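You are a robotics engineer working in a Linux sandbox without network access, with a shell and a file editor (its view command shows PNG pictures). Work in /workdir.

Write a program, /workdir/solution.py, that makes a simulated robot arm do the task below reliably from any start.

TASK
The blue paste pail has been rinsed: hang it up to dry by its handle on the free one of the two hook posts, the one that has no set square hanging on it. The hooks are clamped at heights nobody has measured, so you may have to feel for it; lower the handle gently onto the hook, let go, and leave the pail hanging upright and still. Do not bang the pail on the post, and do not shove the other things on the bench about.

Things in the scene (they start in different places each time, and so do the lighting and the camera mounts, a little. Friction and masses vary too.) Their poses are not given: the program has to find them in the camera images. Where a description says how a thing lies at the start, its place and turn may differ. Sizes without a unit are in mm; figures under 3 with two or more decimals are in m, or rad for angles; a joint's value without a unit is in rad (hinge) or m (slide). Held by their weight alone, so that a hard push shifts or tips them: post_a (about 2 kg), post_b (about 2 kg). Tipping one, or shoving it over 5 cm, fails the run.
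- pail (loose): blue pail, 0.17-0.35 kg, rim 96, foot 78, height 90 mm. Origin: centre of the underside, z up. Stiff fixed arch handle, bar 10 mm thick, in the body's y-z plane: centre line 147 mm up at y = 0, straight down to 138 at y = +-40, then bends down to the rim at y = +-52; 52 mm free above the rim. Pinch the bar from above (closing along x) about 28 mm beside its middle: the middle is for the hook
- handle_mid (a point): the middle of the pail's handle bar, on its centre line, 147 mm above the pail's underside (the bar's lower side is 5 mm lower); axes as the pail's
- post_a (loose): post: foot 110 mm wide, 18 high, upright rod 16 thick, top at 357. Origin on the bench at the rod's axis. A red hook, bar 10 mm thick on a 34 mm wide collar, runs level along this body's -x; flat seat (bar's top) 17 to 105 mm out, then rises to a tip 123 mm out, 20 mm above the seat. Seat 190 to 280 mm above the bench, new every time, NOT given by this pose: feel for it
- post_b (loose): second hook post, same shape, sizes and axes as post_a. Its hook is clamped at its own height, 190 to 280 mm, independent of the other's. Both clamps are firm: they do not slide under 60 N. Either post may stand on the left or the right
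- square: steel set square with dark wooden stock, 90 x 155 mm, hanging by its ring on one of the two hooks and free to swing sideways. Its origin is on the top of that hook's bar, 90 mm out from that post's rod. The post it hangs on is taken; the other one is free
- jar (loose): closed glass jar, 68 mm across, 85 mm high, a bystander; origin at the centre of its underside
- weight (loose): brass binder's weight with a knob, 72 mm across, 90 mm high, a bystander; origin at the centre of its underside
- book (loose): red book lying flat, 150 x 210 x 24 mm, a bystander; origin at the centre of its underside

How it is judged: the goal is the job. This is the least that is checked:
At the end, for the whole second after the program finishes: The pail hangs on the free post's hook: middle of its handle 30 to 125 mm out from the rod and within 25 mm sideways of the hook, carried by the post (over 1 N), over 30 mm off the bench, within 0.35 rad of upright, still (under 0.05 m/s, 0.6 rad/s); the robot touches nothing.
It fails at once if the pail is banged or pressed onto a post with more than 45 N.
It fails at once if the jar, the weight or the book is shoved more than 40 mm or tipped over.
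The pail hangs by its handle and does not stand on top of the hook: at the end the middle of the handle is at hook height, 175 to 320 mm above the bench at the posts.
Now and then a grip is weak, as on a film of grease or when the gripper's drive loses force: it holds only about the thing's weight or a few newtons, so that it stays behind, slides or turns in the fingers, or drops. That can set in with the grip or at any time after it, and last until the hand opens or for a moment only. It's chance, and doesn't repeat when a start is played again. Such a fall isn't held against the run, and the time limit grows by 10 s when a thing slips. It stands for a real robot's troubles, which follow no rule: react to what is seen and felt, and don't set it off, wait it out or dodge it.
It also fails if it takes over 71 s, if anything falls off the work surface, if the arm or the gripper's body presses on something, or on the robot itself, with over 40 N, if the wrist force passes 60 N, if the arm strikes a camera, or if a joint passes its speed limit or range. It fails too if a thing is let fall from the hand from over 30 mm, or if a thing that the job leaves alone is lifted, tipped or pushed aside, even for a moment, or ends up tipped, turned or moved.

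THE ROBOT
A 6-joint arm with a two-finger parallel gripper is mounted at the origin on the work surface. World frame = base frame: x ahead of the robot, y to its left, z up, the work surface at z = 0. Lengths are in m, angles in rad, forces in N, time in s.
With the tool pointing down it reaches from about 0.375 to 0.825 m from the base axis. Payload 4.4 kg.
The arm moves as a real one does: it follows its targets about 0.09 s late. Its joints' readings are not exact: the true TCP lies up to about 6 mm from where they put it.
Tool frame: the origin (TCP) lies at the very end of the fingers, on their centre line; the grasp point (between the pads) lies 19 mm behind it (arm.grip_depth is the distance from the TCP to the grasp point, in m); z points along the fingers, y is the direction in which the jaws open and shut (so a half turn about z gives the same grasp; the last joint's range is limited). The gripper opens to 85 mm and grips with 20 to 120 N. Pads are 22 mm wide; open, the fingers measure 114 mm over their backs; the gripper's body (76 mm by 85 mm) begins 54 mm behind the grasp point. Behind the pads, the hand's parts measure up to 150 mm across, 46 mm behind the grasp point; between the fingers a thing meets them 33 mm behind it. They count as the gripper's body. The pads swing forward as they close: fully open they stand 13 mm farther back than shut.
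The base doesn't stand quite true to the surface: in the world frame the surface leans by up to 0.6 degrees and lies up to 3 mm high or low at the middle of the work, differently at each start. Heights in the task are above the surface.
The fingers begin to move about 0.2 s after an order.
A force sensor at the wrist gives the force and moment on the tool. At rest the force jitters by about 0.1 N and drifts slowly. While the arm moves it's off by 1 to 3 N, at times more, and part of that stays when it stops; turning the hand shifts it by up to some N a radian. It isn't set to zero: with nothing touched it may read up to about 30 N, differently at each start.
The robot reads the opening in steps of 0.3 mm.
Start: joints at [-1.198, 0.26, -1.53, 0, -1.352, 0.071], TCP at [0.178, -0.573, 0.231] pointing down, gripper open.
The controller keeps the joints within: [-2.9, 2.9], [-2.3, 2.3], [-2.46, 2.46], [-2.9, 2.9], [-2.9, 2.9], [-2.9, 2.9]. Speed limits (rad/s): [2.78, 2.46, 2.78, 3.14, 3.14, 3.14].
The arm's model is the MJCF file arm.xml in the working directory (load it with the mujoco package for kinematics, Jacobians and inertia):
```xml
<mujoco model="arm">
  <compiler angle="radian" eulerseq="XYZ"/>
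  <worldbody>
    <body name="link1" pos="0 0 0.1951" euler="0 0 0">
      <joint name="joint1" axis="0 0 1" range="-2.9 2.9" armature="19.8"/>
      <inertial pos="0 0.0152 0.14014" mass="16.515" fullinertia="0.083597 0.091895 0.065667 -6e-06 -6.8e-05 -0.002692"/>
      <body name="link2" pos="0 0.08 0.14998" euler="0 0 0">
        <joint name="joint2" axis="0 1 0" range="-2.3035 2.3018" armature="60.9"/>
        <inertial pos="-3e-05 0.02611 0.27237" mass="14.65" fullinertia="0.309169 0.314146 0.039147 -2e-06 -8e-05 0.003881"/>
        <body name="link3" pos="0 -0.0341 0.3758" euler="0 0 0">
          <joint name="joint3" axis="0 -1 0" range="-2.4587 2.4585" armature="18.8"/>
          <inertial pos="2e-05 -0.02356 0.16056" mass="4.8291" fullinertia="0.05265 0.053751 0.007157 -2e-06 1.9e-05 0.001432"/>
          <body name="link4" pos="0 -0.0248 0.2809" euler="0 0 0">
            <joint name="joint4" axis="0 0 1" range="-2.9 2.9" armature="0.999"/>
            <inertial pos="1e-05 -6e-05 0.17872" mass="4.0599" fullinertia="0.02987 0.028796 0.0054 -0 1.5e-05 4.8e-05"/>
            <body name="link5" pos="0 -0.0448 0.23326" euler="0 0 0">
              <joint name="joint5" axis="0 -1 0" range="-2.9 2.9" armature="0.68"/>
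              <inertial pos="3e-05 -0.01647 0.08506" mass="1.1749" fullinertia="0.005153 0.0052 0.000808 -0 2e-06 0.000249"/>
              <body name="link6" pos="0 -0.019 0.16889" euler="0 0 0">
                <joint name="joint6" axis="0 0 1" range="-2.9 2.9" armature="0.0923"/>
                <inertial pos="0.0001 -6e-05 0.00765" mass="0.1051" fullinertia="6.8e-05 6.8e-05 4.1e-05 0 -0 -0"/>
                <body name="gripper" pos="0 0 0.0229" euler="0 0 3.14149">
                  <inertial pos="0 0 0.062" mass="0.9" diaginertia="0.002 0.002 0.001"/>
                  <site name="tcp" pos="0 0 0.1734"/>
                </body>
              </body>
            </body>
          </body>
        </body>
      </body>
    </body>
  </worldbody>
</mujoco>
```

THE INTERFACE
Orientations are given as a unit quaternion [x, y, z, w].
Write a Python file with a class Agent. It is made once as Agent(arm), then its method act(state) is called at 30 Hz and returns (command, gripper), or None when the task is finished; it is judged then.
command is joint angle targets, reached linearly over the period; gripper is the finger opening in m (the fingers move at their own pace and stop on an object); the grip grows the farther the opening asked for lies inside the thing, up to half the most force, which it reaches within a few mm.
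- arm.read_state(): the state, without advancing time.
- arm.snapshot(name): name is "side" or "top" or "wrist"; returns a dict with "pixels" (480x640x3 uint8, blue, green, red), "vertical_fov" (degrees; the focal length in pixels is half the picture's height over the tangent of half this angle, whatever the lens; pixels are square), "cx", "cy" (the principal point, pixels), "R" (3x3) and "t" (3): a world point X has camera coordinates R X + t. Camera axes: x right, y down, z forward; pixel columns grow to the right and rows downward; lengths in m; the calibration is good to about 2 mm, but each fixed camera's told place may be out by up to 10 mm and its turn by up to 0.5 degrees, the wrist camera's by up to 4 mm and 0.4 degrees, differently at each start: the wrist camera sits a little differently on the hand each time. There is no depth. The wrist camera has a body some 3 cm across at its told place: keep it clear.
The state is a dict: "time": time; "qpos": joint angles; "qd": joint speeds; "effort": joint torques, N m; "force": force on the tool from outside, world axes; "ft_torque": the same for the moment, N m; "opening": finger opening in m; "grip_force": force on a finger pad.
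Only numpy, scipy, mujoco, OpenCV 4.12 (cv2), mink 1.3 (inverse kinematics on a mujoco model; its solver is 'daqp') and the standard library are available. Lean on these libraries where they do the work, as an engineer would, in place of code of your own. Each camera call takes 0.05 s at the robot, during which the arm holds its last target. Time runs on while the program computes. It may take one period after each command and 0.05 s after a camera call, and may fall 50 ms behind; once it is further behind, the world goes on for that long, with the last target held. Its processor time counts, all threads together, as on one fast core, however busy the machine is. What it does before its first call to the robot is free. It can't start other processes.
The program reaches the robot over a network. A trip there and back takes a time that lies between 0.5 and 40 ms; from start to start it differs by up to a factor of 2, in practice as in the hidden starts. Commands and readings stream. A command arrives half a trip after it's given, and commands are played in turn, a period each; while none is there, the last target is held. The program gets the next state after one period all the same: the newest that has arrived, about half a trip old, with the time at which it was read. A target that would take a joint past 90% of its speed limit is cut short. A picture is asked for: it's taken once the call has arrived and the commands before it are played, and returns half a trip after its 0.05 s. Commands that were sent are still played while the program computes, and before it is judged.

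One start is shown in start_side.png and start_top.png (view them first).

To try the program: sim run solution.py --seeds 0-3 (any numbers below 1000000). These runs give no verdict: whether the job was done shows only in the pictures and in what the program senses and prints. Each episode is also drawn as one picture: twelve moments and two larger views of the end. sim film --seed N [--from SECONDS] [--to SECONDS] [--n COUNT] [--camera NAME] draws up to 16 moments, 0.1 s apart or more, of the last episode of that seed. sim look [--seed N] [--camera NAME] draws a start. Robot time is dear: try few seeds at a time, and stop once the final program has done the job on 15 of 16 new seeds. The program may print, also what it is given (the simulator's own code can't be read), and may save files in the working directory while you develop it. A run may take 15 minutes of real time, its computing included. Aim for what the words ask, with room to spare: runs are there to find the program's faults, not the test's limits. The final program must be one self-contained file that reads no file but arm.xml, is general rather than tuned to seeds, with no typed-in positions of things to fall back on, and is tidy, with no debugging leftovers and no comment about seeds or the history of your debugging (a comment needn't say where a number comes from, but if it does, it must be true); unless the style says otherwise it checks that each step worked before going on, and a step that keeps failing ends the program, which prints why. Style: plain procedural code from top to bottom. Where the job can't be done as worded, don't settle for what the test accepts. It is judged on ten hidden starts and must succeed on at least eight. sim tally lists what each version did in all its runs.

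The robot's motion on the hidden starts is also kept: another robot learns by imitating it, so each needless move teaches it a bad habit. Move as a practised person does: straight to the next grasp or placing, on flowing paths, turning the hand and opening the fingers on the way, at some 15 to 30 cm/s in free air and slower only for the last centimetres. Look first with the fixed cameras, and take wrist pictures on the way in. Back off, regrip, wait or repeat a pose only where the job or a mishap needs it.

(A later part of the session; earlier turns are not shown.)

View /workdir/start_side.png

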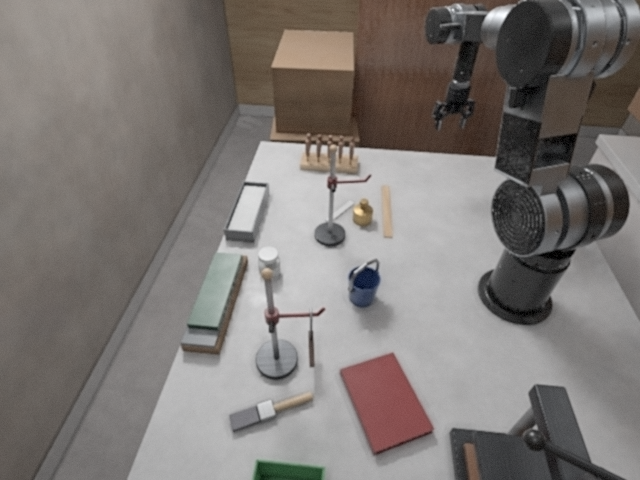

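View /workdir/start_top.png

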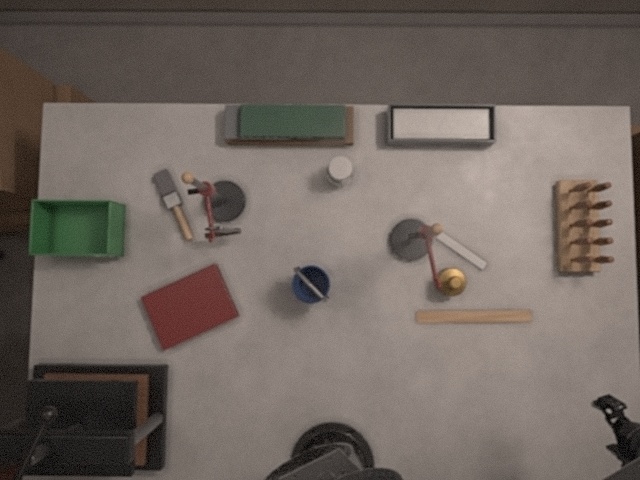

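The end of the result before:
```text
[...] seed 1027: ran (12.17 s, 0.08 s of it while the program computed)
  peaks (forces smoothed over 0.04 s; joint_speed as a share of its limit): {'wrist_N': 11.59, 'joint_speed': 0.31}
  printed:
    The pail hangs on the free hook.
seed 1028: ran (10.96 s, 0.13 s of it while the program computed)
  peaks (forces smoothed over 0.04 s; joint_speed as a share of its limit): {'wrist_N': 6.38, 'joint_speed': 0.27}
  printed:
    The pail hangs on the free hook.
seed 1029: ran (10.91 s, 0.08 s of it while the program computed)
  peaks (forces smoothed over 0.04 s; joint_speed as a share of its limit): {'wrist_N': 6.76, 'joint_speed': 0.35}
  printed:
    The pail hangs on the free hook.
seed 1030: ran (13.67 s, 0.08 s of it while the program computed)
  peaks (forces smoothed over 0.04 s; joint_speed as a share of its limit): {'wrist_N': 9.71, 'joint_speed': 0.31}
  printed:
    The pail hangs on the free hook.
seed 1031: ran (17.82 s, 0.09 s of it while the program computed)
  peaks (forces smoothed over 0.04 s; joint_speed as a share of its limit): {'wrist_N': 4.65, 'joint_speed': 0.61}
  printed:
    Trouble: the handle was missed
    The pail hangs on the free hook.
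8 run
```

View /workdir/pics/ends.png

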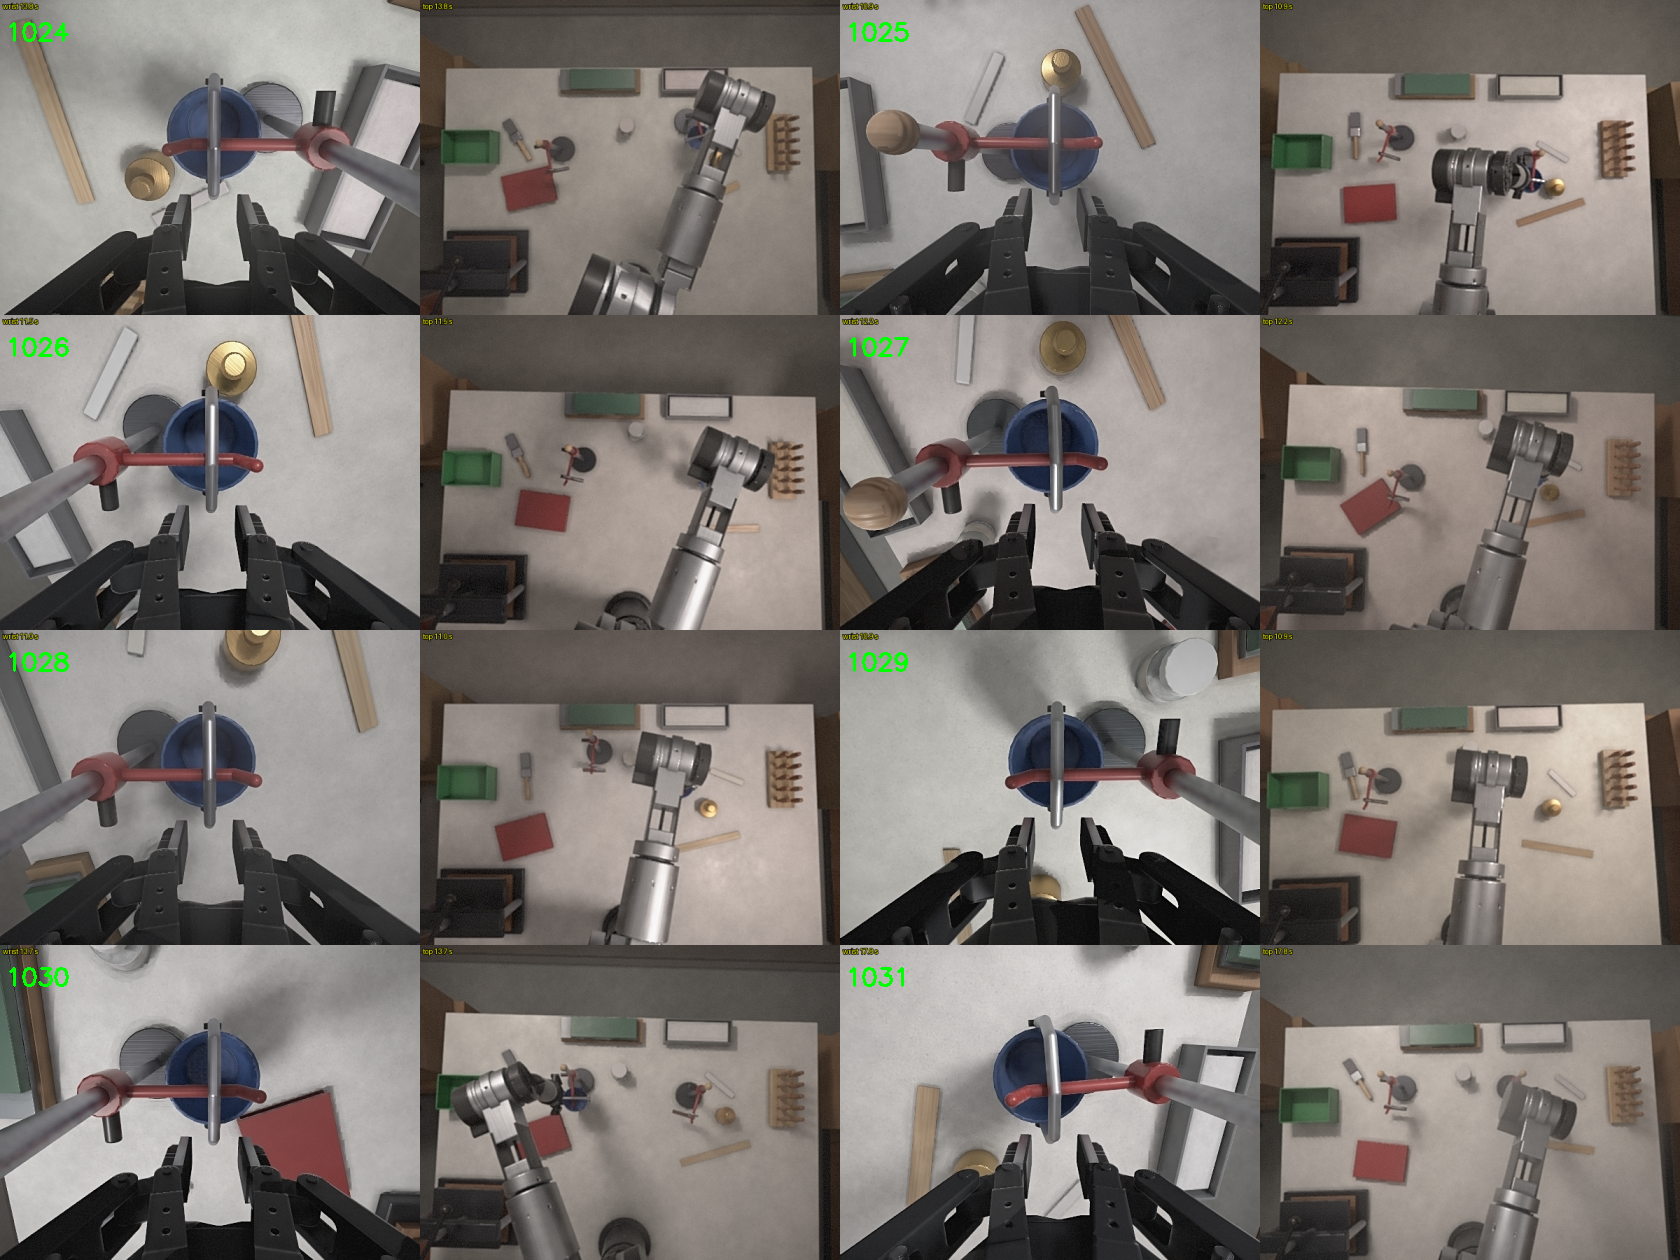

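```bash
cd /workdir && sim film --seed 1031 --from 2 --to 11 --n 16 --camera wrist
```

```text
picture: /workdir/pics/part_2_1031.png
```

View /workdir/pics/part_2_1031.png

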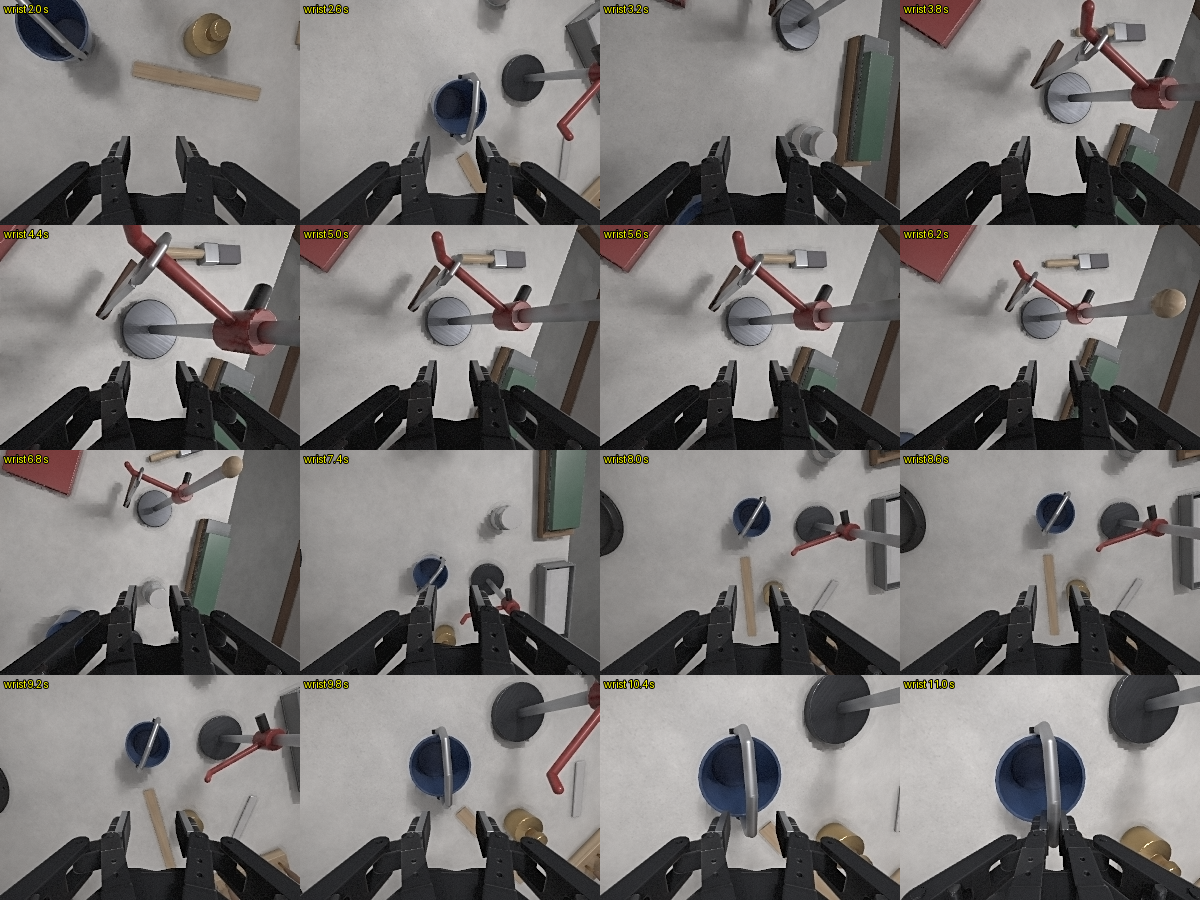

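```bash
cd /workdir && ls *.py; cat u.py t6.py; grep -l "data/" *.py; cat grab.py 2>/dev/null
```

```text
cal.py
cap.py
dbg.py
dev.py
ends.py
ft.py
head.py
head_v1.py
inj1.py
inj2.py
inj3.py
inj4.py
inj5.py
mot.py
mot_v1.py
solution.py
solution_v1.py
t1.py
t2.py
t3.py
t4.py
t5.py
t6.py
t7.py
u.py
vis.py
w.py
import pickle,cv2,numpy as np
def load(i): return pickle.load(open(f'data/s{i}.pkl','rb'))
def grid(ims,n):
    ims=list(ims)
    while len(ims)%n: ims.append(np.zeros_like(ims[0]))
    return np.vstack([np.hstack(ims[i:i+n]) for i in range(0,len(ims),n)])
from u import *
exec(open('head.py').read()+open('vis.py').read()+open('mot.py').read())
ims=[];M=[]
for i in range(54):
    d=load(i);v=make_view(d['top']);b=blue_spot(in_reach(v,v['blue'],RIM_Z),.012,9);p,m=fit_standing(v,b);M.append(round(m,2))
    if i in(34,35,41,42,29,17,10,46):
      c=project(v,p[:3]+.09*UP).astype(int);im=cv2.resize(d['top']['pixels'],None,fx=5,fy=5,interpolation=cv2.INTER_CUBIC);o=pail_outline(p,v['eye'])
      for q in project(v,o[0][o[2]]): cv2.circle(im,tuple(np.round(q*5+2).astype(int)),2,(0,255,0),-1)
      cv2.circle(im,tuple(np.round(b*5+2).astype(int)),4,(0,0,255),-1)
      ims.append(im[c[1]*5-180:c[1]*5+180,c[0]*5-180:c[0]*5+180])
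print(np.array(M));cv2.imwrite('pics/a.png',grid(ims,4))
cap.py
u.py
```

```bash
cd /workdir && cat cap.py; ls data | wc -l; ls logs
```

```text
import pickle, os, glob, numpy as np
class Agent:
    def __init__(s, arm): s.arm=arm
    def act(s, st):
        d={n:s.arm.snapshot(n) for n in ("side","top","wrist")}
        d['state']=st
        import hashlib
        for n in ("side","top","wrist"):
            pass
        k=0
        while True:
            try:
                fd=os.open(f'data/c{k}.pkl',os.O_CREAT|os.O_EXCL|os.O_WRONLY); break
            except FileExistsError: k+=1
        os.write(fd,pickle.dumps(d)); print('saved',k)
        return None
54
57348380916.pkl
s0.pkl
s1.pkl
s10.pkl
s1002.pkl
s11.pkl
s12.pkl
s13.pkl
s14.pkl
s15.pkl
s16.pkl
s17.pkl
s18.pkl
s19.pkl
s2.pkl
s20.pkl
s21.pkl
s22.pkl
s23.pkl
s24.pkl
s25.pkl
s3.pkl
s35.pkl
s4.pkl
s5.pkl
s53.pkl
s6.pkl
s7.pkl
s8.pkl
s9.pkl
```

```bash
cd /workdir && sim run cap.py --seeds 1031 | head -5; mv data/c0.pkl data/s1031.pkl; cat > t8.py <<'P'
from u import *
exec(open('head.py').read()+open('vis.py').read()+open('mot.py').read())
d=load(1031); R=[]
for n in('top','side'):
    v=make_view(d[n]); b=cv2.GaussianBlur(in_reach(v,v['blue'],RIM_Z),(0,0),2.5); print(b.max())
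    R+= [d[n]['pixels'],cv2.applyColorMap(np.uint8(np.clip(b/b.max(),0,1)*255),cv2.COLORMAP_JET)]
cv2.imwrite('pics/a.png',grid(R,2))
P
python t8.py
```

View /workdir/pics/a.png

```text
seed 1031: ran (1.47 s)
  peaks (forces smoothed over 0.04 s; joint_speed as a share of its limit): {'wrist_N': 0.04, 'joint_speed': 0.0}
  printed:
    saved 0
1 run
0.024237601
0.10698542
```

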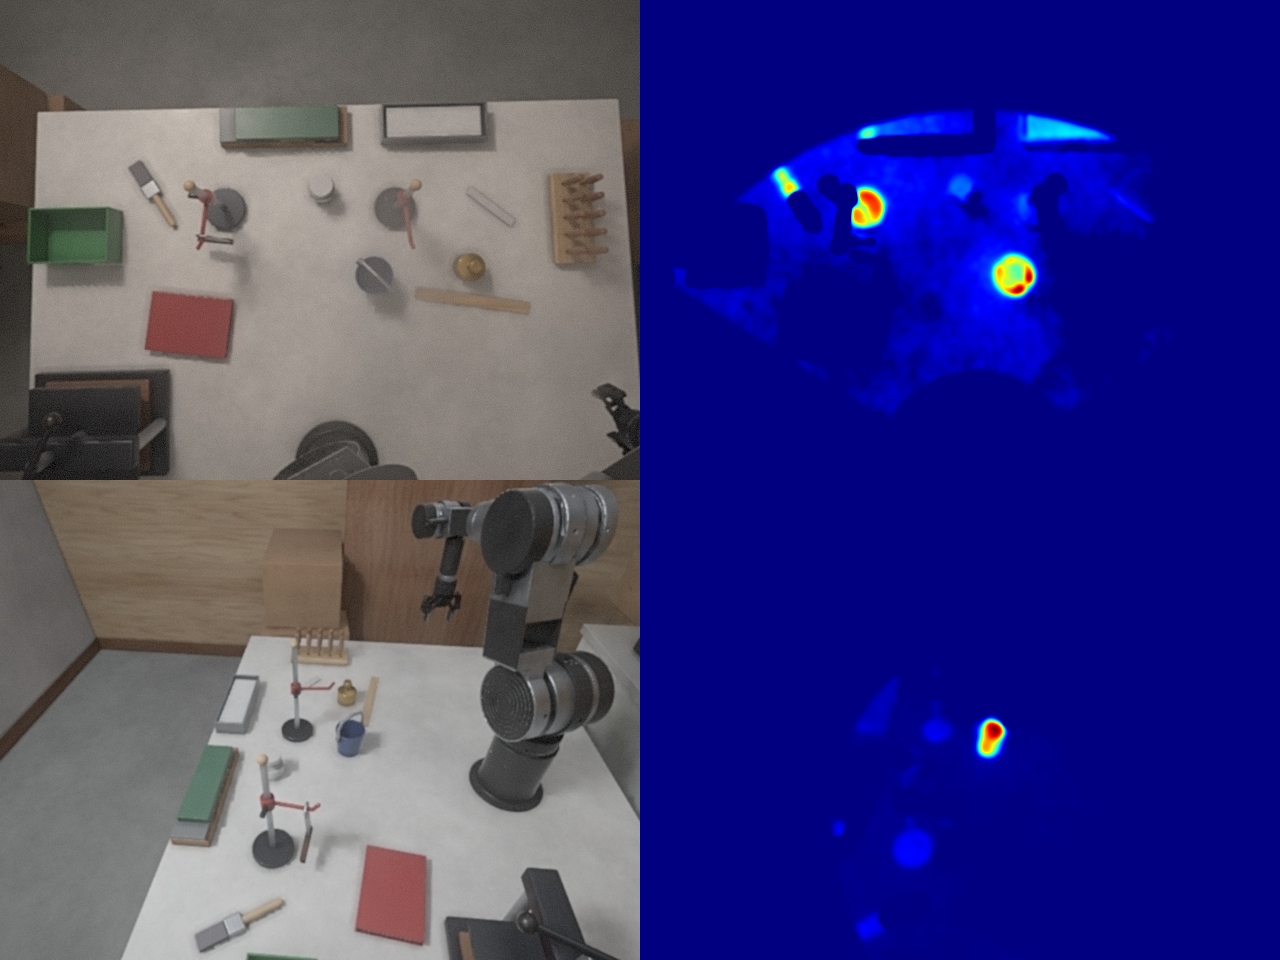

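```bash
cd /workdir && python - <<'P'
s=open('mot.py').read(); v=open('vis.py').read()
def rep(t,a,b,n=1):
    assert t.count(a)==n,(a,t.count(a)); return t.replace(a,b)
v=rep(v,'''def search_reaches(''','''def blue_in_both(top, side):
    """The top view's blue, damped where the side view shows none: from above, glare can leave
    the pail no bluer than a steel foot."""
    plane = np.array([[x, y, RIM_Z / 2] for x in (0.3, 0.7) for y in (-0.3, 0.3)])
    warp = cv2.getPerspectiveTransform(*(project(view, plane).astype(np.float32) for view in (side, top)))
    abeam = cv2.warpPerspective(cv2.blur(side["blue"], (5, 5)), warp, top["blue"].shape[::-1])
    return top["blue"] * np.clip(cv2.dilate(abeam, np.ones((41, 41), np.uint8)) / 0.06, 0.25, 1)


def search_reaches(''')
s=rep(s,'in_reach(top, top["blue"], RIM_Z), 0.012, 9)','in_reach(top, blue_in_both(top, side), RIM_Z), 0.008, 9)')
open('mot.py','w').write(s); open('vis.py','w').write(v)
P
cat > t9.py <<'P'
from u import *
import sys,glob
exec(open('head.py').read()+open('vis.py').read()+open('mot.py').read())
np.set_printoptions(precision=3,suppress=True,linewidth=200)
ims=[]
for i in sorted(int(f[6:-4]) for f in glob.glob('data/s*.pkl')):
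    if i<int(sys.argv[1]): continue
    d=load(i);t=make_view(d['top']);s=make_view(d['side'])
    m=in_reach(t,blue_in_both(t,s),RIM_Z); b=blue_spot(m,.008,9); b0=blue_spot(in_reach(t,t['blue'],RIM_Z),.012,9)
    p,mt=fit_standing(t,b); sm=cv2.blur(m,(9,9)); mk=cv2.circle(np.zeros(m.shape,np.uint8),tuple(b.astype(int)),35,1,-1)>0
    seen,ms=fit_outline([s],'blue',pail_outline,p,[.02,.02,0,0,0,0],(12,8,4,3))
    q=project(s,p[:3]+.045*UP).astype(int); sb=cv2.blur(s['blue'],(5,5))[q[1]-15:q[1]+15,q[0]-15:q[0]+15].max()
    print(i,'shift %.1f top %.3f ratio %.1f side %.3f match %.2f %.2f'%(np.linalg.norm(b-b0) if b0 is not None else -1,sm[mk].max(),sm[mk].max()/sm[~mk].max(),sb,mt,ms),(seen-p)[:2])
    c=project(t,p[:3]+.09*UP).astype(int);im=cv2.resize(d['top']['pixels'],None,fx=3,fy=3,interpolation=cv2.INTER_CUBIC);o=pail_outline(p,t['eye'])
    for q in project(t,np.vstack([o[0][:48:2],to_world(p,HANDLE)])): cv2.circle(im,tuple(np.round(q*3+1).astype(int)),1,(0,255,0),-1)
    im=im[c[1]*3-85:c[1]*3+85,c[0]*3-85:c[0]*3+85].copy(); cv2.putText(im,str(i),(2,12),0,.45,(0,0,255)); ims.append(im)
cv2.imwrite('pics/a.png',grid(ims,10))
P
python t9.py 0
```

View /workdir/pics/a.png

```text
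0 shift 0.0 top 0.180 ratio 19.3 side 0.208 match 0.93 0.90 [-0.01   0.002]
1 shift 0.0 top 0.142 ratio 8.3 side 0.284 match 0.85 0.97 [ 0.005 -0.013]
2 shift 0.0 top 0.125 ratio 11.4 side 0.199 match 0.92 0.96 [0.005 0.013]
3 shift 0.0 top 0.165 ratio 14.0 side 0.260 match 0.94 0.91 [-0.002  0.006]
4 shift 0.0 top 0.143 ratio 30.4 side 0.092 match 0.88 0.80 [ 0.008 -0.001]
5 shift 0.0 top 0.173 ratio 17.3 side 0.208 match 0.96 0.91 [0.002 0.004]
6 shift 0.0 top 0.056 ratio 15.6 side 0.209 match 0.91 0.90 [0.001 0.005]
7 shift 0.0 top 0.163 ratio 14.2 side 0.108 match 0.94 0.94 [0.004 0.007]
8 shift 0.0 top 0.154 ratio 11.3 side 0.051 match 0.88 0.75 [-0.006 -0.012]
9 shift 0.0 top 0.162 ratio 15.2 side 0.127 match 0.90 0.82 [-0.008  0.016]
10 shift 0.0 top 0.094 ratio 8.9 side 0.086 match 0.81 0.80 [-0.003  0.011]
11 shift 0.0 top 0.146 ratio 19.5 side 0.058 match 0.89 0.82 [ 0.021 -0.003]
12 shift 0.0 top 0.169 ratio 16.9 side 0.217 match 0.80 0.94 [ 0.005 -0.014]
13 shift 0.0 top 0.102 ratio 14.0 side 0.205 match 0.94 0.93 [-0.014 -0.008]
14 shift 0.0 top 0.149 ratio 10.7 side 0.244 match 0.88 0.92 [ 0.01  -0.009]
15 shift 0.0 top 0.087 ratio 27.7 side 0.251 match 0.91 0.72 [-0.003  0.003]
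16 shift 0.0 top 0.193 ratio 19.7 side 0.272 match 0.89 0.85 [ 0.016 -0.009]
17 shift 0.0 top 0.073 ratio 7.8 side 0.194 match 0.84 0.85 [ 0.006 -0.017]
18 shift 0.0 top 0.179 ratio 10.9 side 0.283 match 0.92 0.69 [-0.006  0.01 ]
19 shift 0.0 top 0.100 ratio 19.1 side 0.238 match 0.90 0.73 [ 0.003 -0.01 ]
20 shift 0.0 top 0.149 ratio 10.3 side 0.248 match 0.90 0.95 [0.012 0.004]
21 shift 0.0 top 0.103 ratio 9.1 side 0.264 match 0.93 0.87 [-0.016 -0.008]
22 shift 0.0 top 0.152 ratio 20.7 side 0.103 match 0.87 0.77 [-0.002  0.004]
23 shift 0.0 top 0.198 ratio 10.7 side 0.249 match 0.93 0.92 [ 0.003 -0.002]
24 shift 0.0 top 0.155 ratio 11.9 side 0.207 match 0.94 0.95 [ 0.01  -0.018]
25 shift 0.0 top 0.074 ratio 5.9 side 0.079 match 0.96 0.86 [0.002 0.006]
26 shift 0.0 top 0.117 ratio 22.5 side 0.255 match 0.86 0.69 [0.012 0.004]
27 shift 0.0 top 0.139 ratio 11.7 side 0.231 match 0.88 0.94 [-0.015  0.009]
28 shift 0.0 top 0.148 ratio 12.9 side 0.246 match 0.97 0.79 [ 0.002 -0.005]
29 shift 0.0 top 0.180 ratio 28.1 side 0.105 match 0.75 0.86 [-0.003  0.014]
30 shift 0.0 top 0.107 ratio 21.0 side 0.251 match 0.88 0.69 [0.014 0.003]
31 shift 0.0 top 0.154 ratio 16.3 side 0.236 match 0.97 0.94 [-0.018 -0.012]
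32 shift 0.0 top 0.144 ratio 20.5 side 0.120 match 0.89 0.99 [ 0.003 -0.012]
33 shift 0.0 top 0.168 ratio 22.9 side 0.102 match 0.93 0.86 [-0.003  0.005]
34 shift 0.0 top 0.063 ratio 13.5 side 0.057 match 0.88 0.74 [-0.005  0.01 ]
35 shift 0.0 top 0.051 ratio 12.4 side 0.243 match 0.75 0.75 [-0.003  0.006]
36 shift 0.0 top 0.095 ratio 25.3 side 0.113 match 0.90 0.78 [-0.    -0.001]
37 shift 0.0 top 0.129 ratio 14.9 side 0.109 match 0.91 0.92 [-0.003 -0.002]
38 shift 0.0 top 0.106 ratio 9.3 side 0.258 match 0.93 0.97 [-0.01  -0.002]
39 shift 0.0 top 0.138 ratio 25.5 side 0.056 match 0.86 0.81 [ 0.003 -0.004]
40 shift 0.0 top 0.096 ratio 14.8 side 0.206 match 0.92 0.88 [0.01  0.002]
41 shift 0.2 top 0.076 ratio 9.0 side 0.096 match 0.64 0.96 [ 0.006 -0.025]
42 shift 0.0 top 0.089 ratio 4.6 side 0.247 match 0.59 0.94 [0.003 0.002]
43 shift 0.0 top 0.168 ratio 21.1 side 0.241 match 0.93 0.93 [ 0.002 -0.006]
44 shift 0.0 top 0.197 ratio 32.0 side 0.121 match 0.81 0.77 [-0.004 -0.004]
45 shift 0.0 top 0.161 ratio 7.8 side 0.298 match 0.92 0.77 [-0.009  0.012]
46 shift 0.0 top 0.168 ratio 16.0 side 0.132 match 0.79 0.95 [0.003 0.012]
47 shift 0.0 top 0.162 ratio 10.8 side 0.235 match 0.88 0.86 [-0.017 -0.   ]
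48 shift 0.0 top 0.129 ratio 9.7 side 0.202 match 0.89 0.66 [-0.001  0.008]
49 shift 0.0 top 0.073 ratio 12.0 side 0.095 match 0.91 0.71 [-0.001  0.005]
50 shift 0.0 top 0.153 ratio 32.6 side 0.250 match 0.88 0.73 [0.003 0.011]
51 shift 0.0 top 0.160 ratio 11.5 side 0.202 match 0.87 0.98 [-0.002 -0.01 ]
52 shift 0.0 top 0.153 ratio 13.1 side 0.228 match 0.96 0.82 [-0.001  0.004]
53 shift 0.0 top 0.145 ratio 5.5 side 0.234 match 0.90 0.65 [-0.    -0.003]
1031 shift 0.6 top 0.024 ratio 4.6 side 0.110 match 0.00 0.79 [-0.    -0.007]
```

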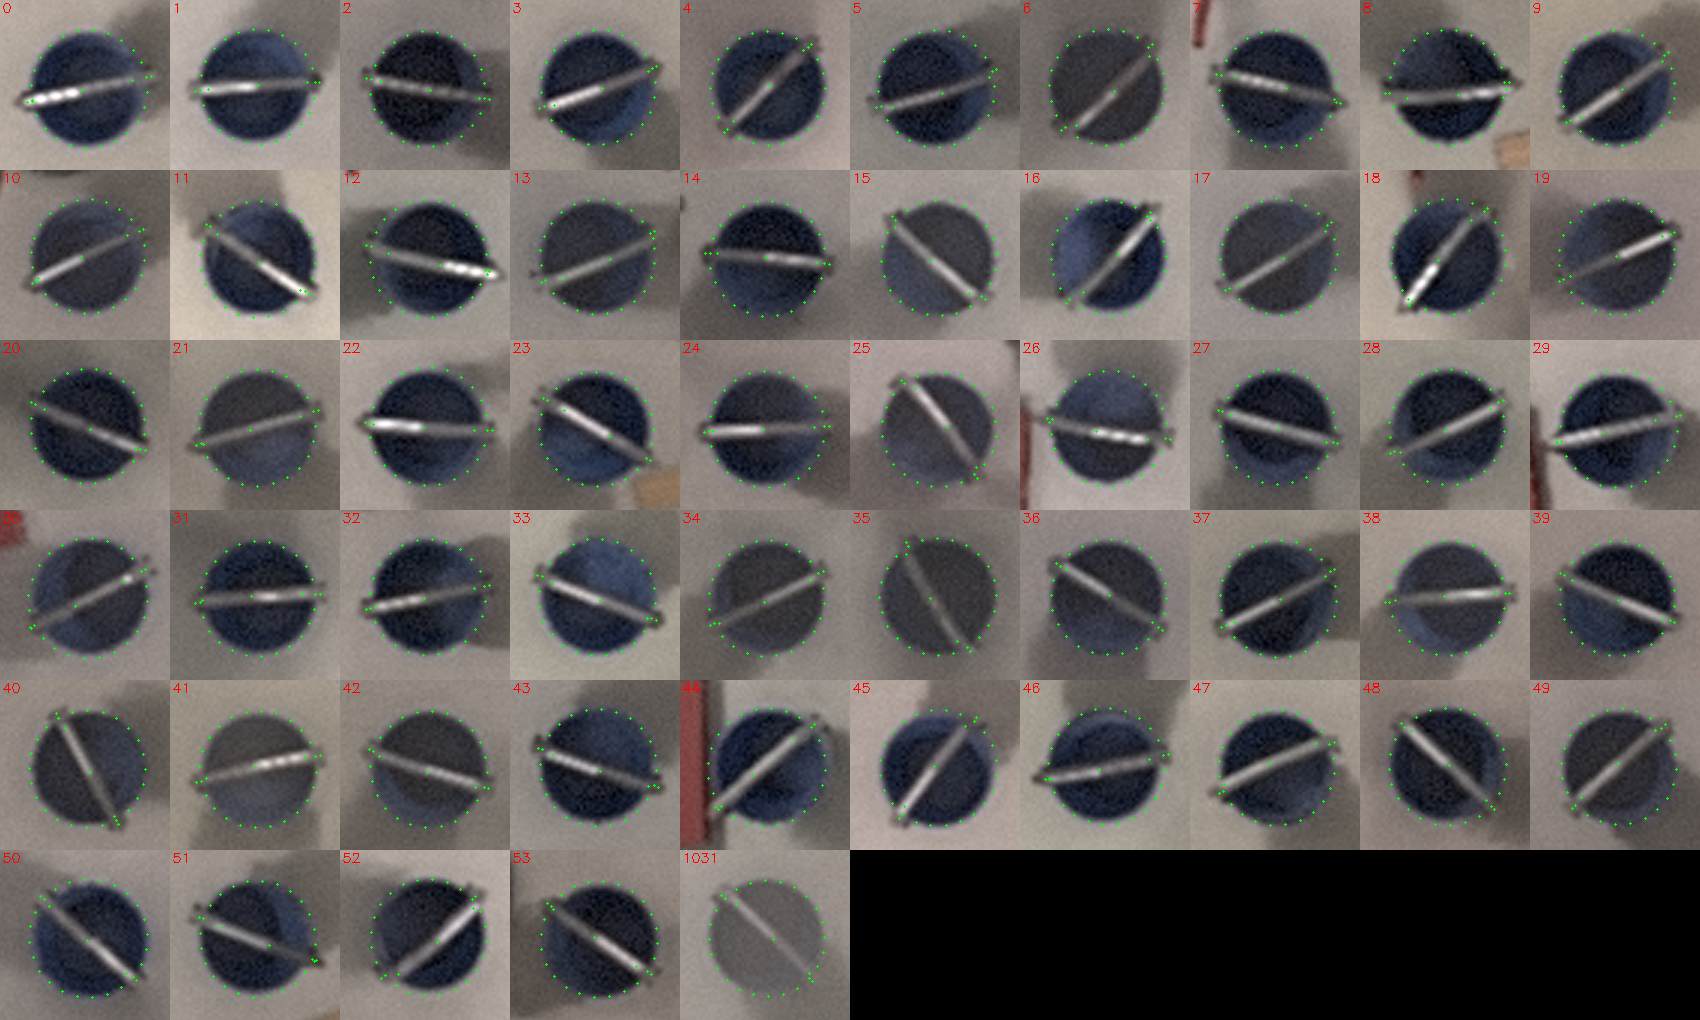

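```bash
cd /workdir && cat head.py vis.py mot.py > solution.py; md5sum solution.py; sim run solution.py --seeds 1031 | grep -v drawn; sim run solution.py --seeds 1032-1039 | grep -v drawn; python ends.py 1032 1039
```

View /workdir/pics/ends.png

```text
798348793aa3eecd7a613ab632ce8b84  solution.py
seed 1031: ran (10.68 s, 0.08 s of it while the program computed)
  peaks (forces smoothed over 0.04 s; joint_speed as a share of its limit): {'wrist_N': 4.83, 'joint_speed': 0.52}
  printed:
    The pail hangs on the free hook.
1 run
seed 1032: ran (11.91 s, 0.09 s of it while the program computed)
  peaks (forces smoothed over 0.04 s; joint_speed as a share of its limit): {'wrist_N': 12.61, 'joint_speed': 0.24}
  printed:
    The pail hangs on the free hook.
seed 1033: ran (11.83 s, 0.07 s of it while the program computed)
  peaks (forces smoothed over 0.04 s; joint_speed as a share of its limit): {'wrist_N': 6.05, 'joint_speed': 0.52}
  printed:
    The pail hangs on the free hook.
seed 1034: ran (13.32 s, 0.08 s of it while the program computed)
  peaks (forces smoothed over 0.04 s; joint_speed as a share of its limit): {'wrist_N': 6.63, 'joint_speed': 0.32}
  printed:
    The pail hangs on the free hook.
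seed 1035: ran (13.0 s, 0.08 s of it while the program computed)
  peaks (forces smoothed over 0.04 s; joint_speed as a share of its limit): {'wrist_N': 7.64, 'joint_speed': 0.47}
  printed:
    The pail hangs on the free hook.
seed 1036: ran (11.86 s, 0.08 s of it while the program computed)
  peaks (forces smoothed over 0.04 s; joint_speed as a share of its limit): {'wrist_N': 4.78, 'joint_speed': 0.36}
  printed:
    The pail hangs on the free hook.
seed 1037: ran (16.79 s, 0.08 s of it while the program computed)
  peaks (forces smoothed over 0.04 s; joint_speed as a share of its limit): {'wrist_N': 8.37, 'joint_speed': 0.38}
  printed:
    The pail hangs on the free hook.
seed 1038: ran (10.86 s, 0.09 s of it while the program computed)
  peaks (forces smoothed over 0.04 s; joint_speed as a share of its limit): {'wrist_N': 8.34, 'joint_speed': 0.53}
  printed:
    The pail hangs on the free hook.
seed 1039: ran (16.47 s, 0.09 s of it while the program computed)
  peaks (forces smoothed over 0.04 s; joint_speed as a share of its limit): {'wrist_N': 8.18, 'joint_speed': 0.33}
  printed:
    The pail hangs on the free hook.
8 run
```

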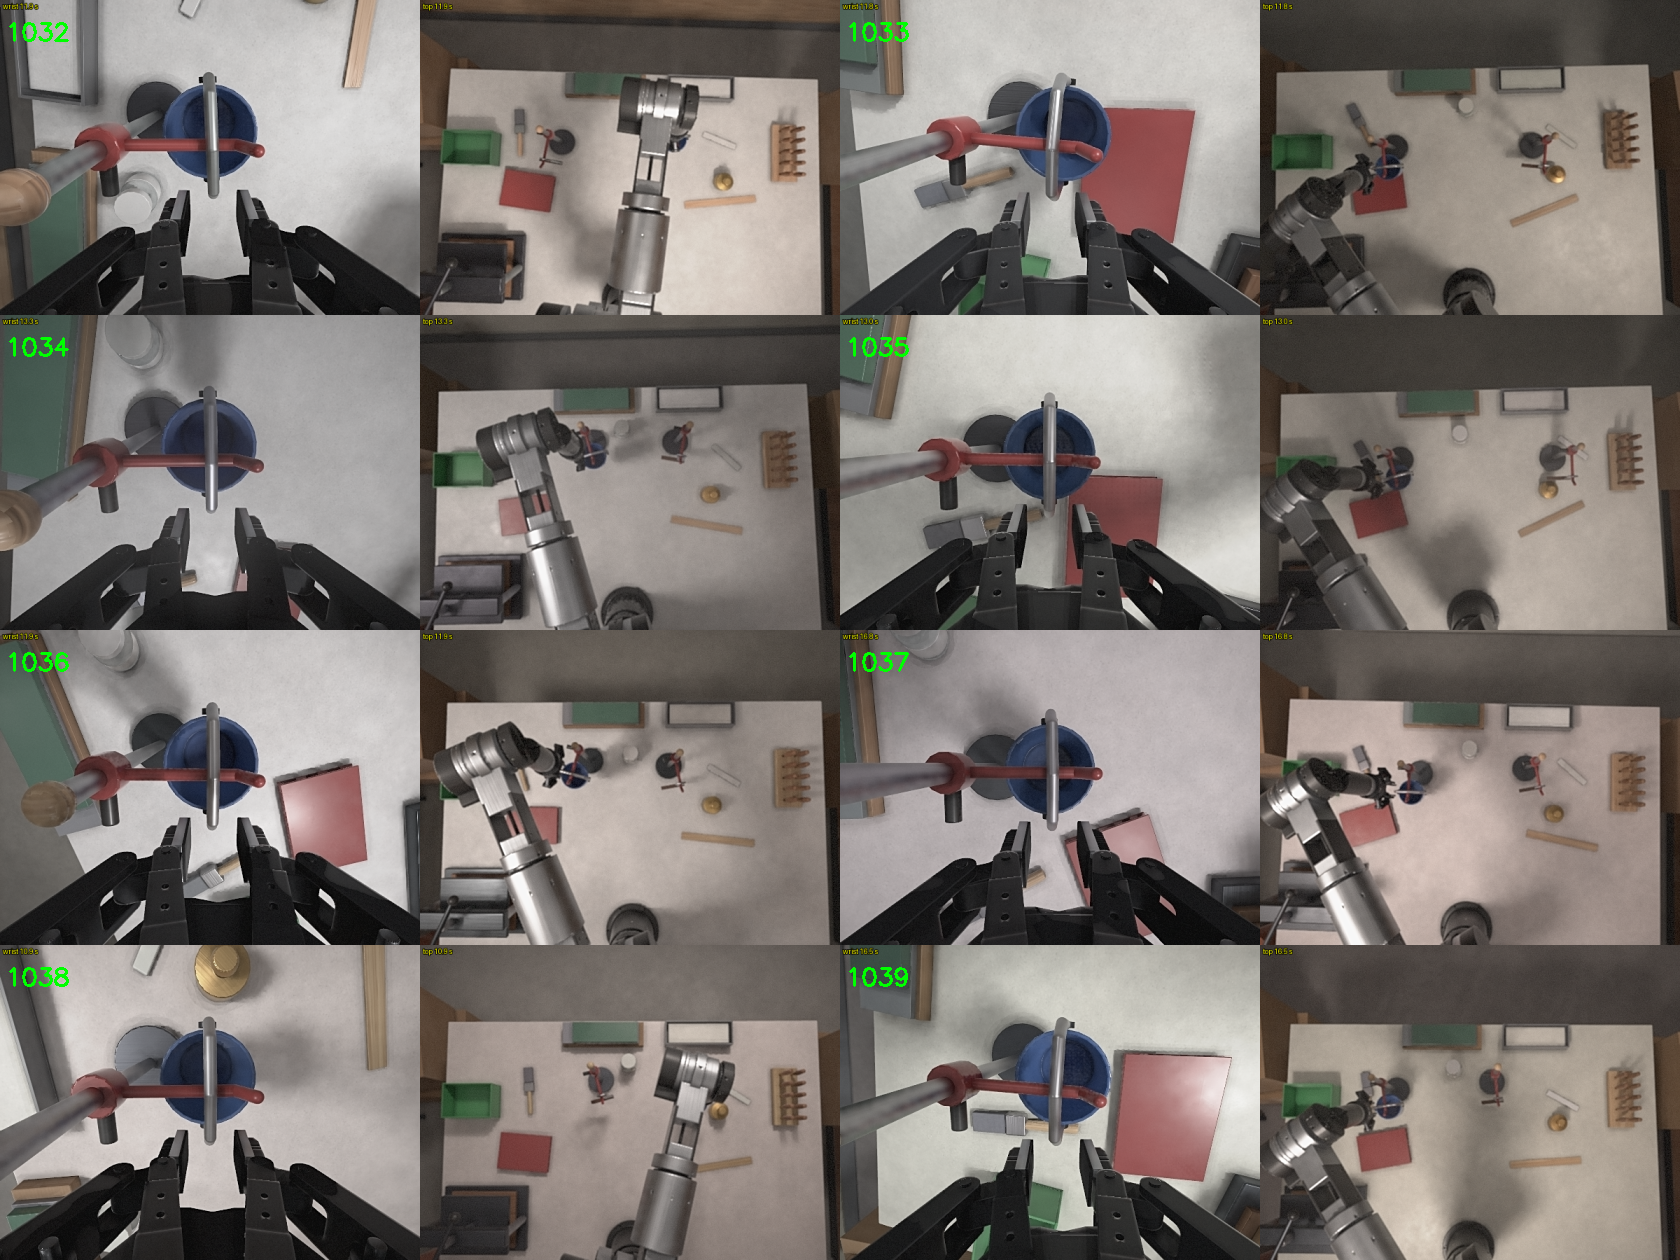

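```bash
cd /workdir && sim run solution.py --seeds 1040-1047 | grep -v drawn; python ends.py 1040 1047; sim tally | tail -8; md5sum solution.py; grep -n -i "seed\|debug\|pickle\|open(" solution.py; wc -l solution.py
```

View /workdir/pics/ends.png

```text
seed 1040: ran (13.54 s, 0.09 s of it while the program computed)
  peaks (forces smoothed over 0.04 s; joint_speed as a share of its limit): {'wrist_N': 6.74, 'joint_speed': 0.6}
  printed:
    The pail hangs on the free hook.
seed 1041: ran (13.43 s, 0.09 s of it while the program computed)
  peaks (forces smoothed over 0.04 s; joint_speed as a share of its limit): {'wrist_N': 10.03, 'joint_speed': 0.25}
  printed:
    The pail hangs on the free hook.
seed 1042: ran (37.28 s, 0.09 s of it while the program computed)
  peaks (forces smoothed over 0.04 s; joint_speed as a share of its limit): {'wrist_N': 9.88, 'joint_speed': 0.28}
  printed:
    The pail hangs on the free hook.
seed 1043: ran (11.02 s, 0.09 s of it while the program computed)
  peaks (forces smoothed over 0.04 s; joint_speed as a share of its limit): {'wrist_N': 9.91, 'joint_speed': 0.57}
  printed:
    The pail hangs on the free hook.
seed 1044: ran (11.67 s, 0.09 s of it while the program computed)
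  peaks (forces smoothed over 0.04 s; joint_speed as a share of its limit): {'wrist_N': 5.4, 'joint_speed': 0.27}
  printed:
    The pail hangs on the free hook.
seed 1045: ran (11.97 s, 0.08 s of it while the program computed)
  peaks (forces smoothed over 0.04 s; joint_speed as a share of its limit): {'wrist_N': 6.09, 'joint_speed': 0.28}
  printed:
    The pail hangs on the free hook.
seed 1046: ran (10.74 s, 0.08 s of it while the program computed)
  peaks (forces smoothed over 0.04 s; joint_speed as a share of its limit): {'wrist_N': 3.04, 'joint_speed': 0.29}
  printed:
    The pail hangs on the free hook.
seed 1047: ran (11.51 s, 0.09 s of it while the program computed)
  peaks (forces smoothed over 0.04 s; joint_speed as a share of its limit): {'wrist_N': 7.13, 'joint_speed': 0.35}
  printed:
    The pail hangs on the free hook.
8 run
version 11, dev.py: 6 runs, on seeds 20-25; peak wrist force 12 N, highest fall 0 mm, largest shift of a thing to be left alone 0 mm
version 12, dev.py: 2 runs, on seeds 35,53; peak wrist force 10 N, highest fall 0 mm, largest shift of a thing to be left alone 0 mm
version 13, solution.py: 16 runs, on seeds 1000-1015; peak wrist force 12 N, highest fall 0 mm, largest shift of a thing to be left alone 0 mm
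version 14, dev.py: 1 runs, on seeds 1002; peak wrist force 8 N, highest fall 1 mm, largest shift of a thing to be left alone 0 mm
version 15, dev.py: 2 runs, on seeds 18,1002; peak wrist force 7 N, highest fall 0 mm, largest shift of a thing to be left alone 0 mm
version 16, dev.py: 2 runs, on seeds 8,17; peak wrist force 6 N, highest fall 0 mm, largest shift of a thing to be left alone 0 mm
version 17, solution.py: 16 runs, on seeds 1016-1031; peak wrist force 13 N, highest fall 0 mm, largest shift of a thing to be left alone 0 mm
version 18, solution.py as it stands: 17 runs, on seeds 1031-1047; peak wrist force 13 N, highest fall 0 mm, largest shift of a thing to be left alone 0 mm
798348793aa3eecd7a613ab632ce8b84  solution.py
1135 solution.py
```

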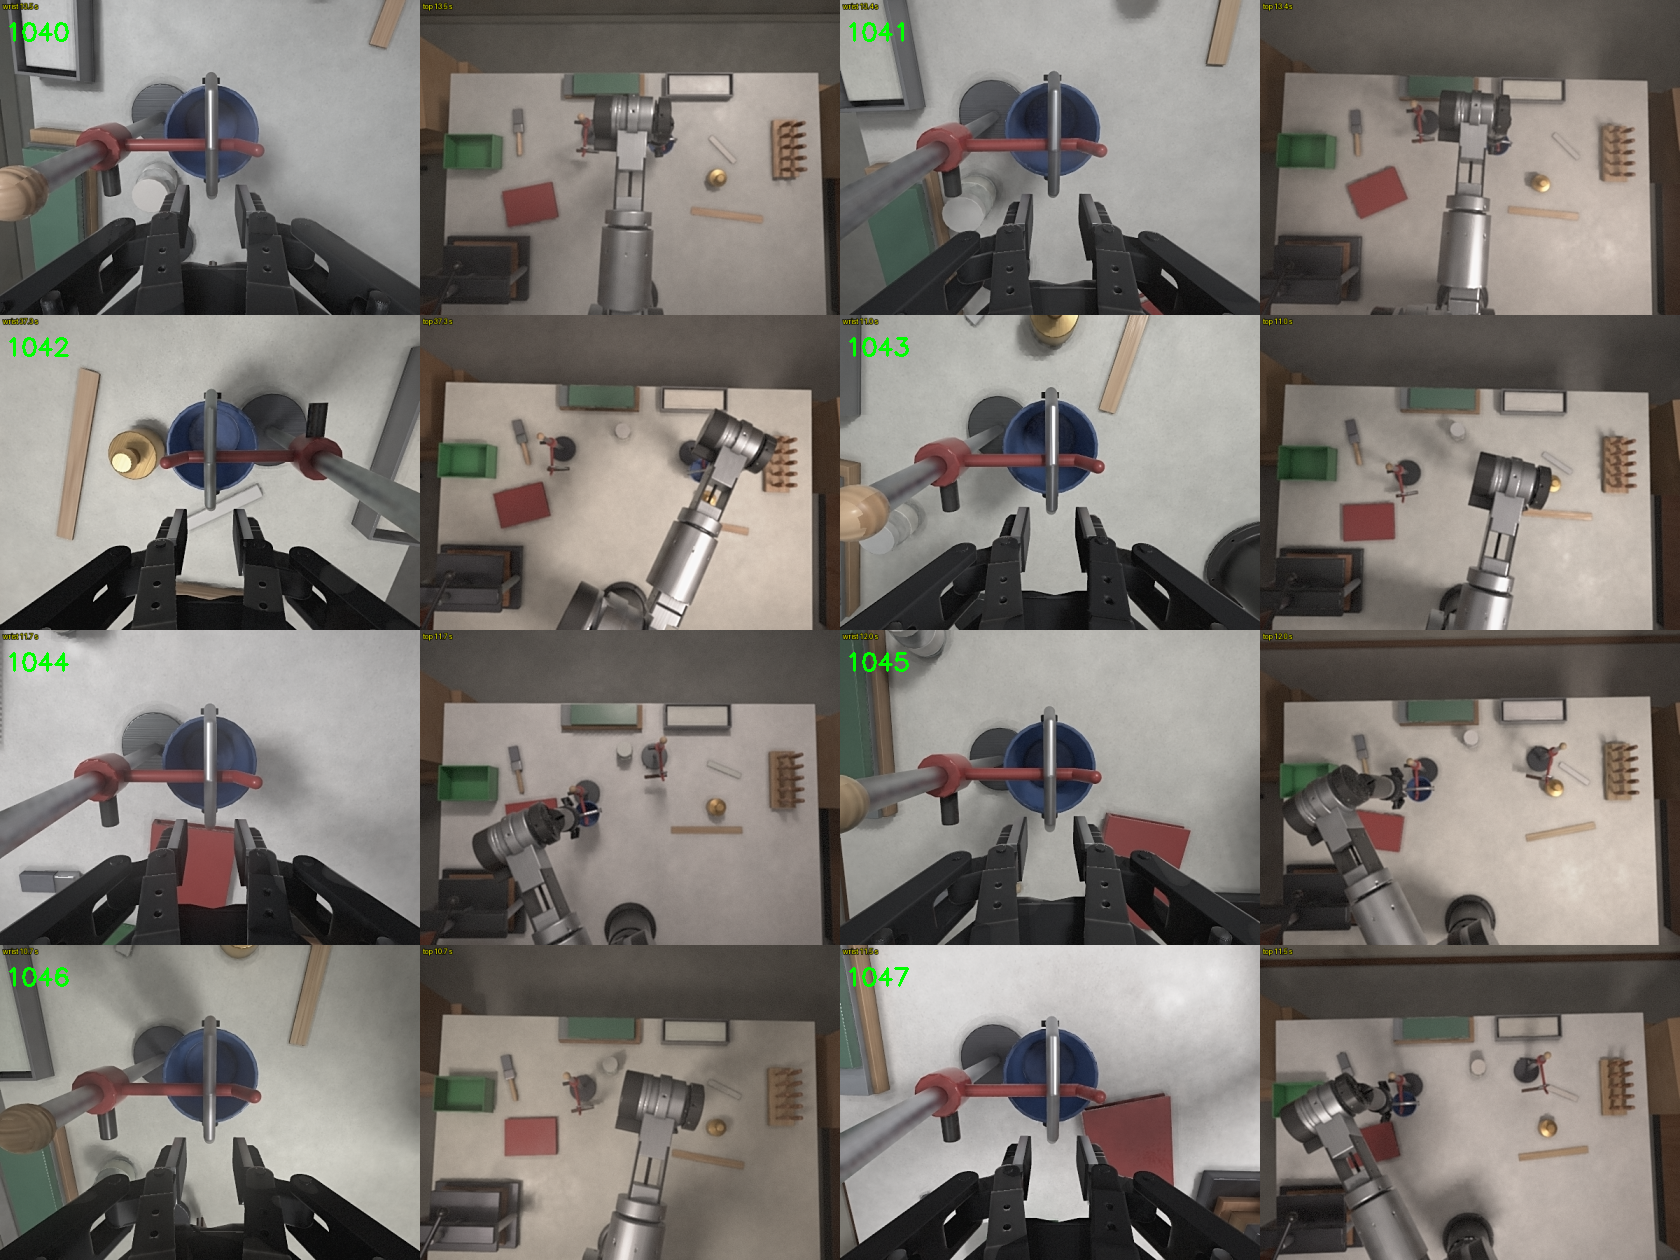

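```bash
cd /workdir && sim film --seed 1042 --from 7 --to 12.5 --n 16 --camera wrist; sim tally | head -12
```

```text
picture: /workdir/pics/part_3_1042.png
versions 1-6: 81 runs
version 7, dev.py: 2 runs, on seeds 9-10; peak wrist force 8 N, highest fall 103 mm, largest shift of a thing to be left alone 0 mm
version 8, dev.py: 4 runs, on seeds 2,4,9,11; peak wrist force 70 N, highest fall 89 mm, largest shift of a thing to be left alone 0 mm
version 9, dev.py: 2 runs, on seeds 4,11; peak wrist force 10 N, highest fall 87 mm, largest shift of a thing to be left alone 0 mm
version 10, dev.py: 2 runs, on seeds 3,6; peak wrist force 6 N, highest fall 0 mm, largest shift of a thing to be left alone 0 mm
version 11, dev.py: 6 runs, on seeds 20-25; peak wrist force 12 N, highest fall 0 mm, largest shift of a thing to be left alone 0 mm
version 12, dev.py: 2 runs, on seeds 35,53; peak wrist force 10 N, highest fall 0 mm, largest shift of a thing to be left alone 0 mm
version 13, solution.py: 16 runs, on seeds 1000-1015; peak wrist force 12 N, highest fall 0 mm, largest shift of a thing to be left alone 0 mm
version 14, dev.py: 1 runs, on seeds 1002; peak wrist force 8 N, highest fall 1 mm, largest shift of a thing to be left alone 0 mm
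version 15, dev.py: 2 runs, on seeds 18,1002; peak wrist force 7 N, highest fall 0 mm, largest shift of a thing to be left alone 0 mm
version 16, dev.py: 2 runs, on seeds 8,17; peak wrist force 6 N, highest fall 0 mm, largest shift of a thing to be left alone 0 mm
version 17, solution.py: 16 runs, on seeds 1016-1031; peak wrist force 13 N, highest fall 0 mm, largest shift of a thing to be left alone 0 mm
```

View /workdir/pics/part_3_1042.png

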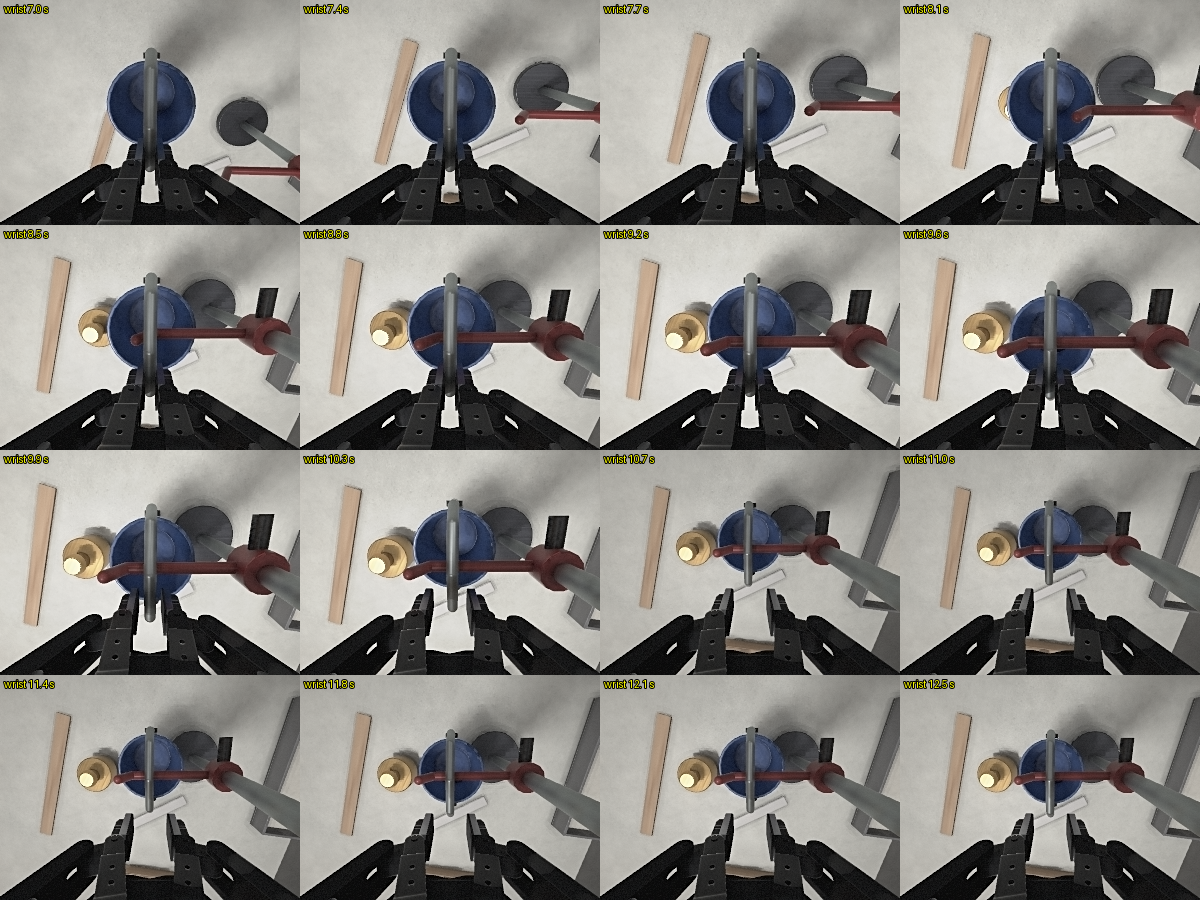

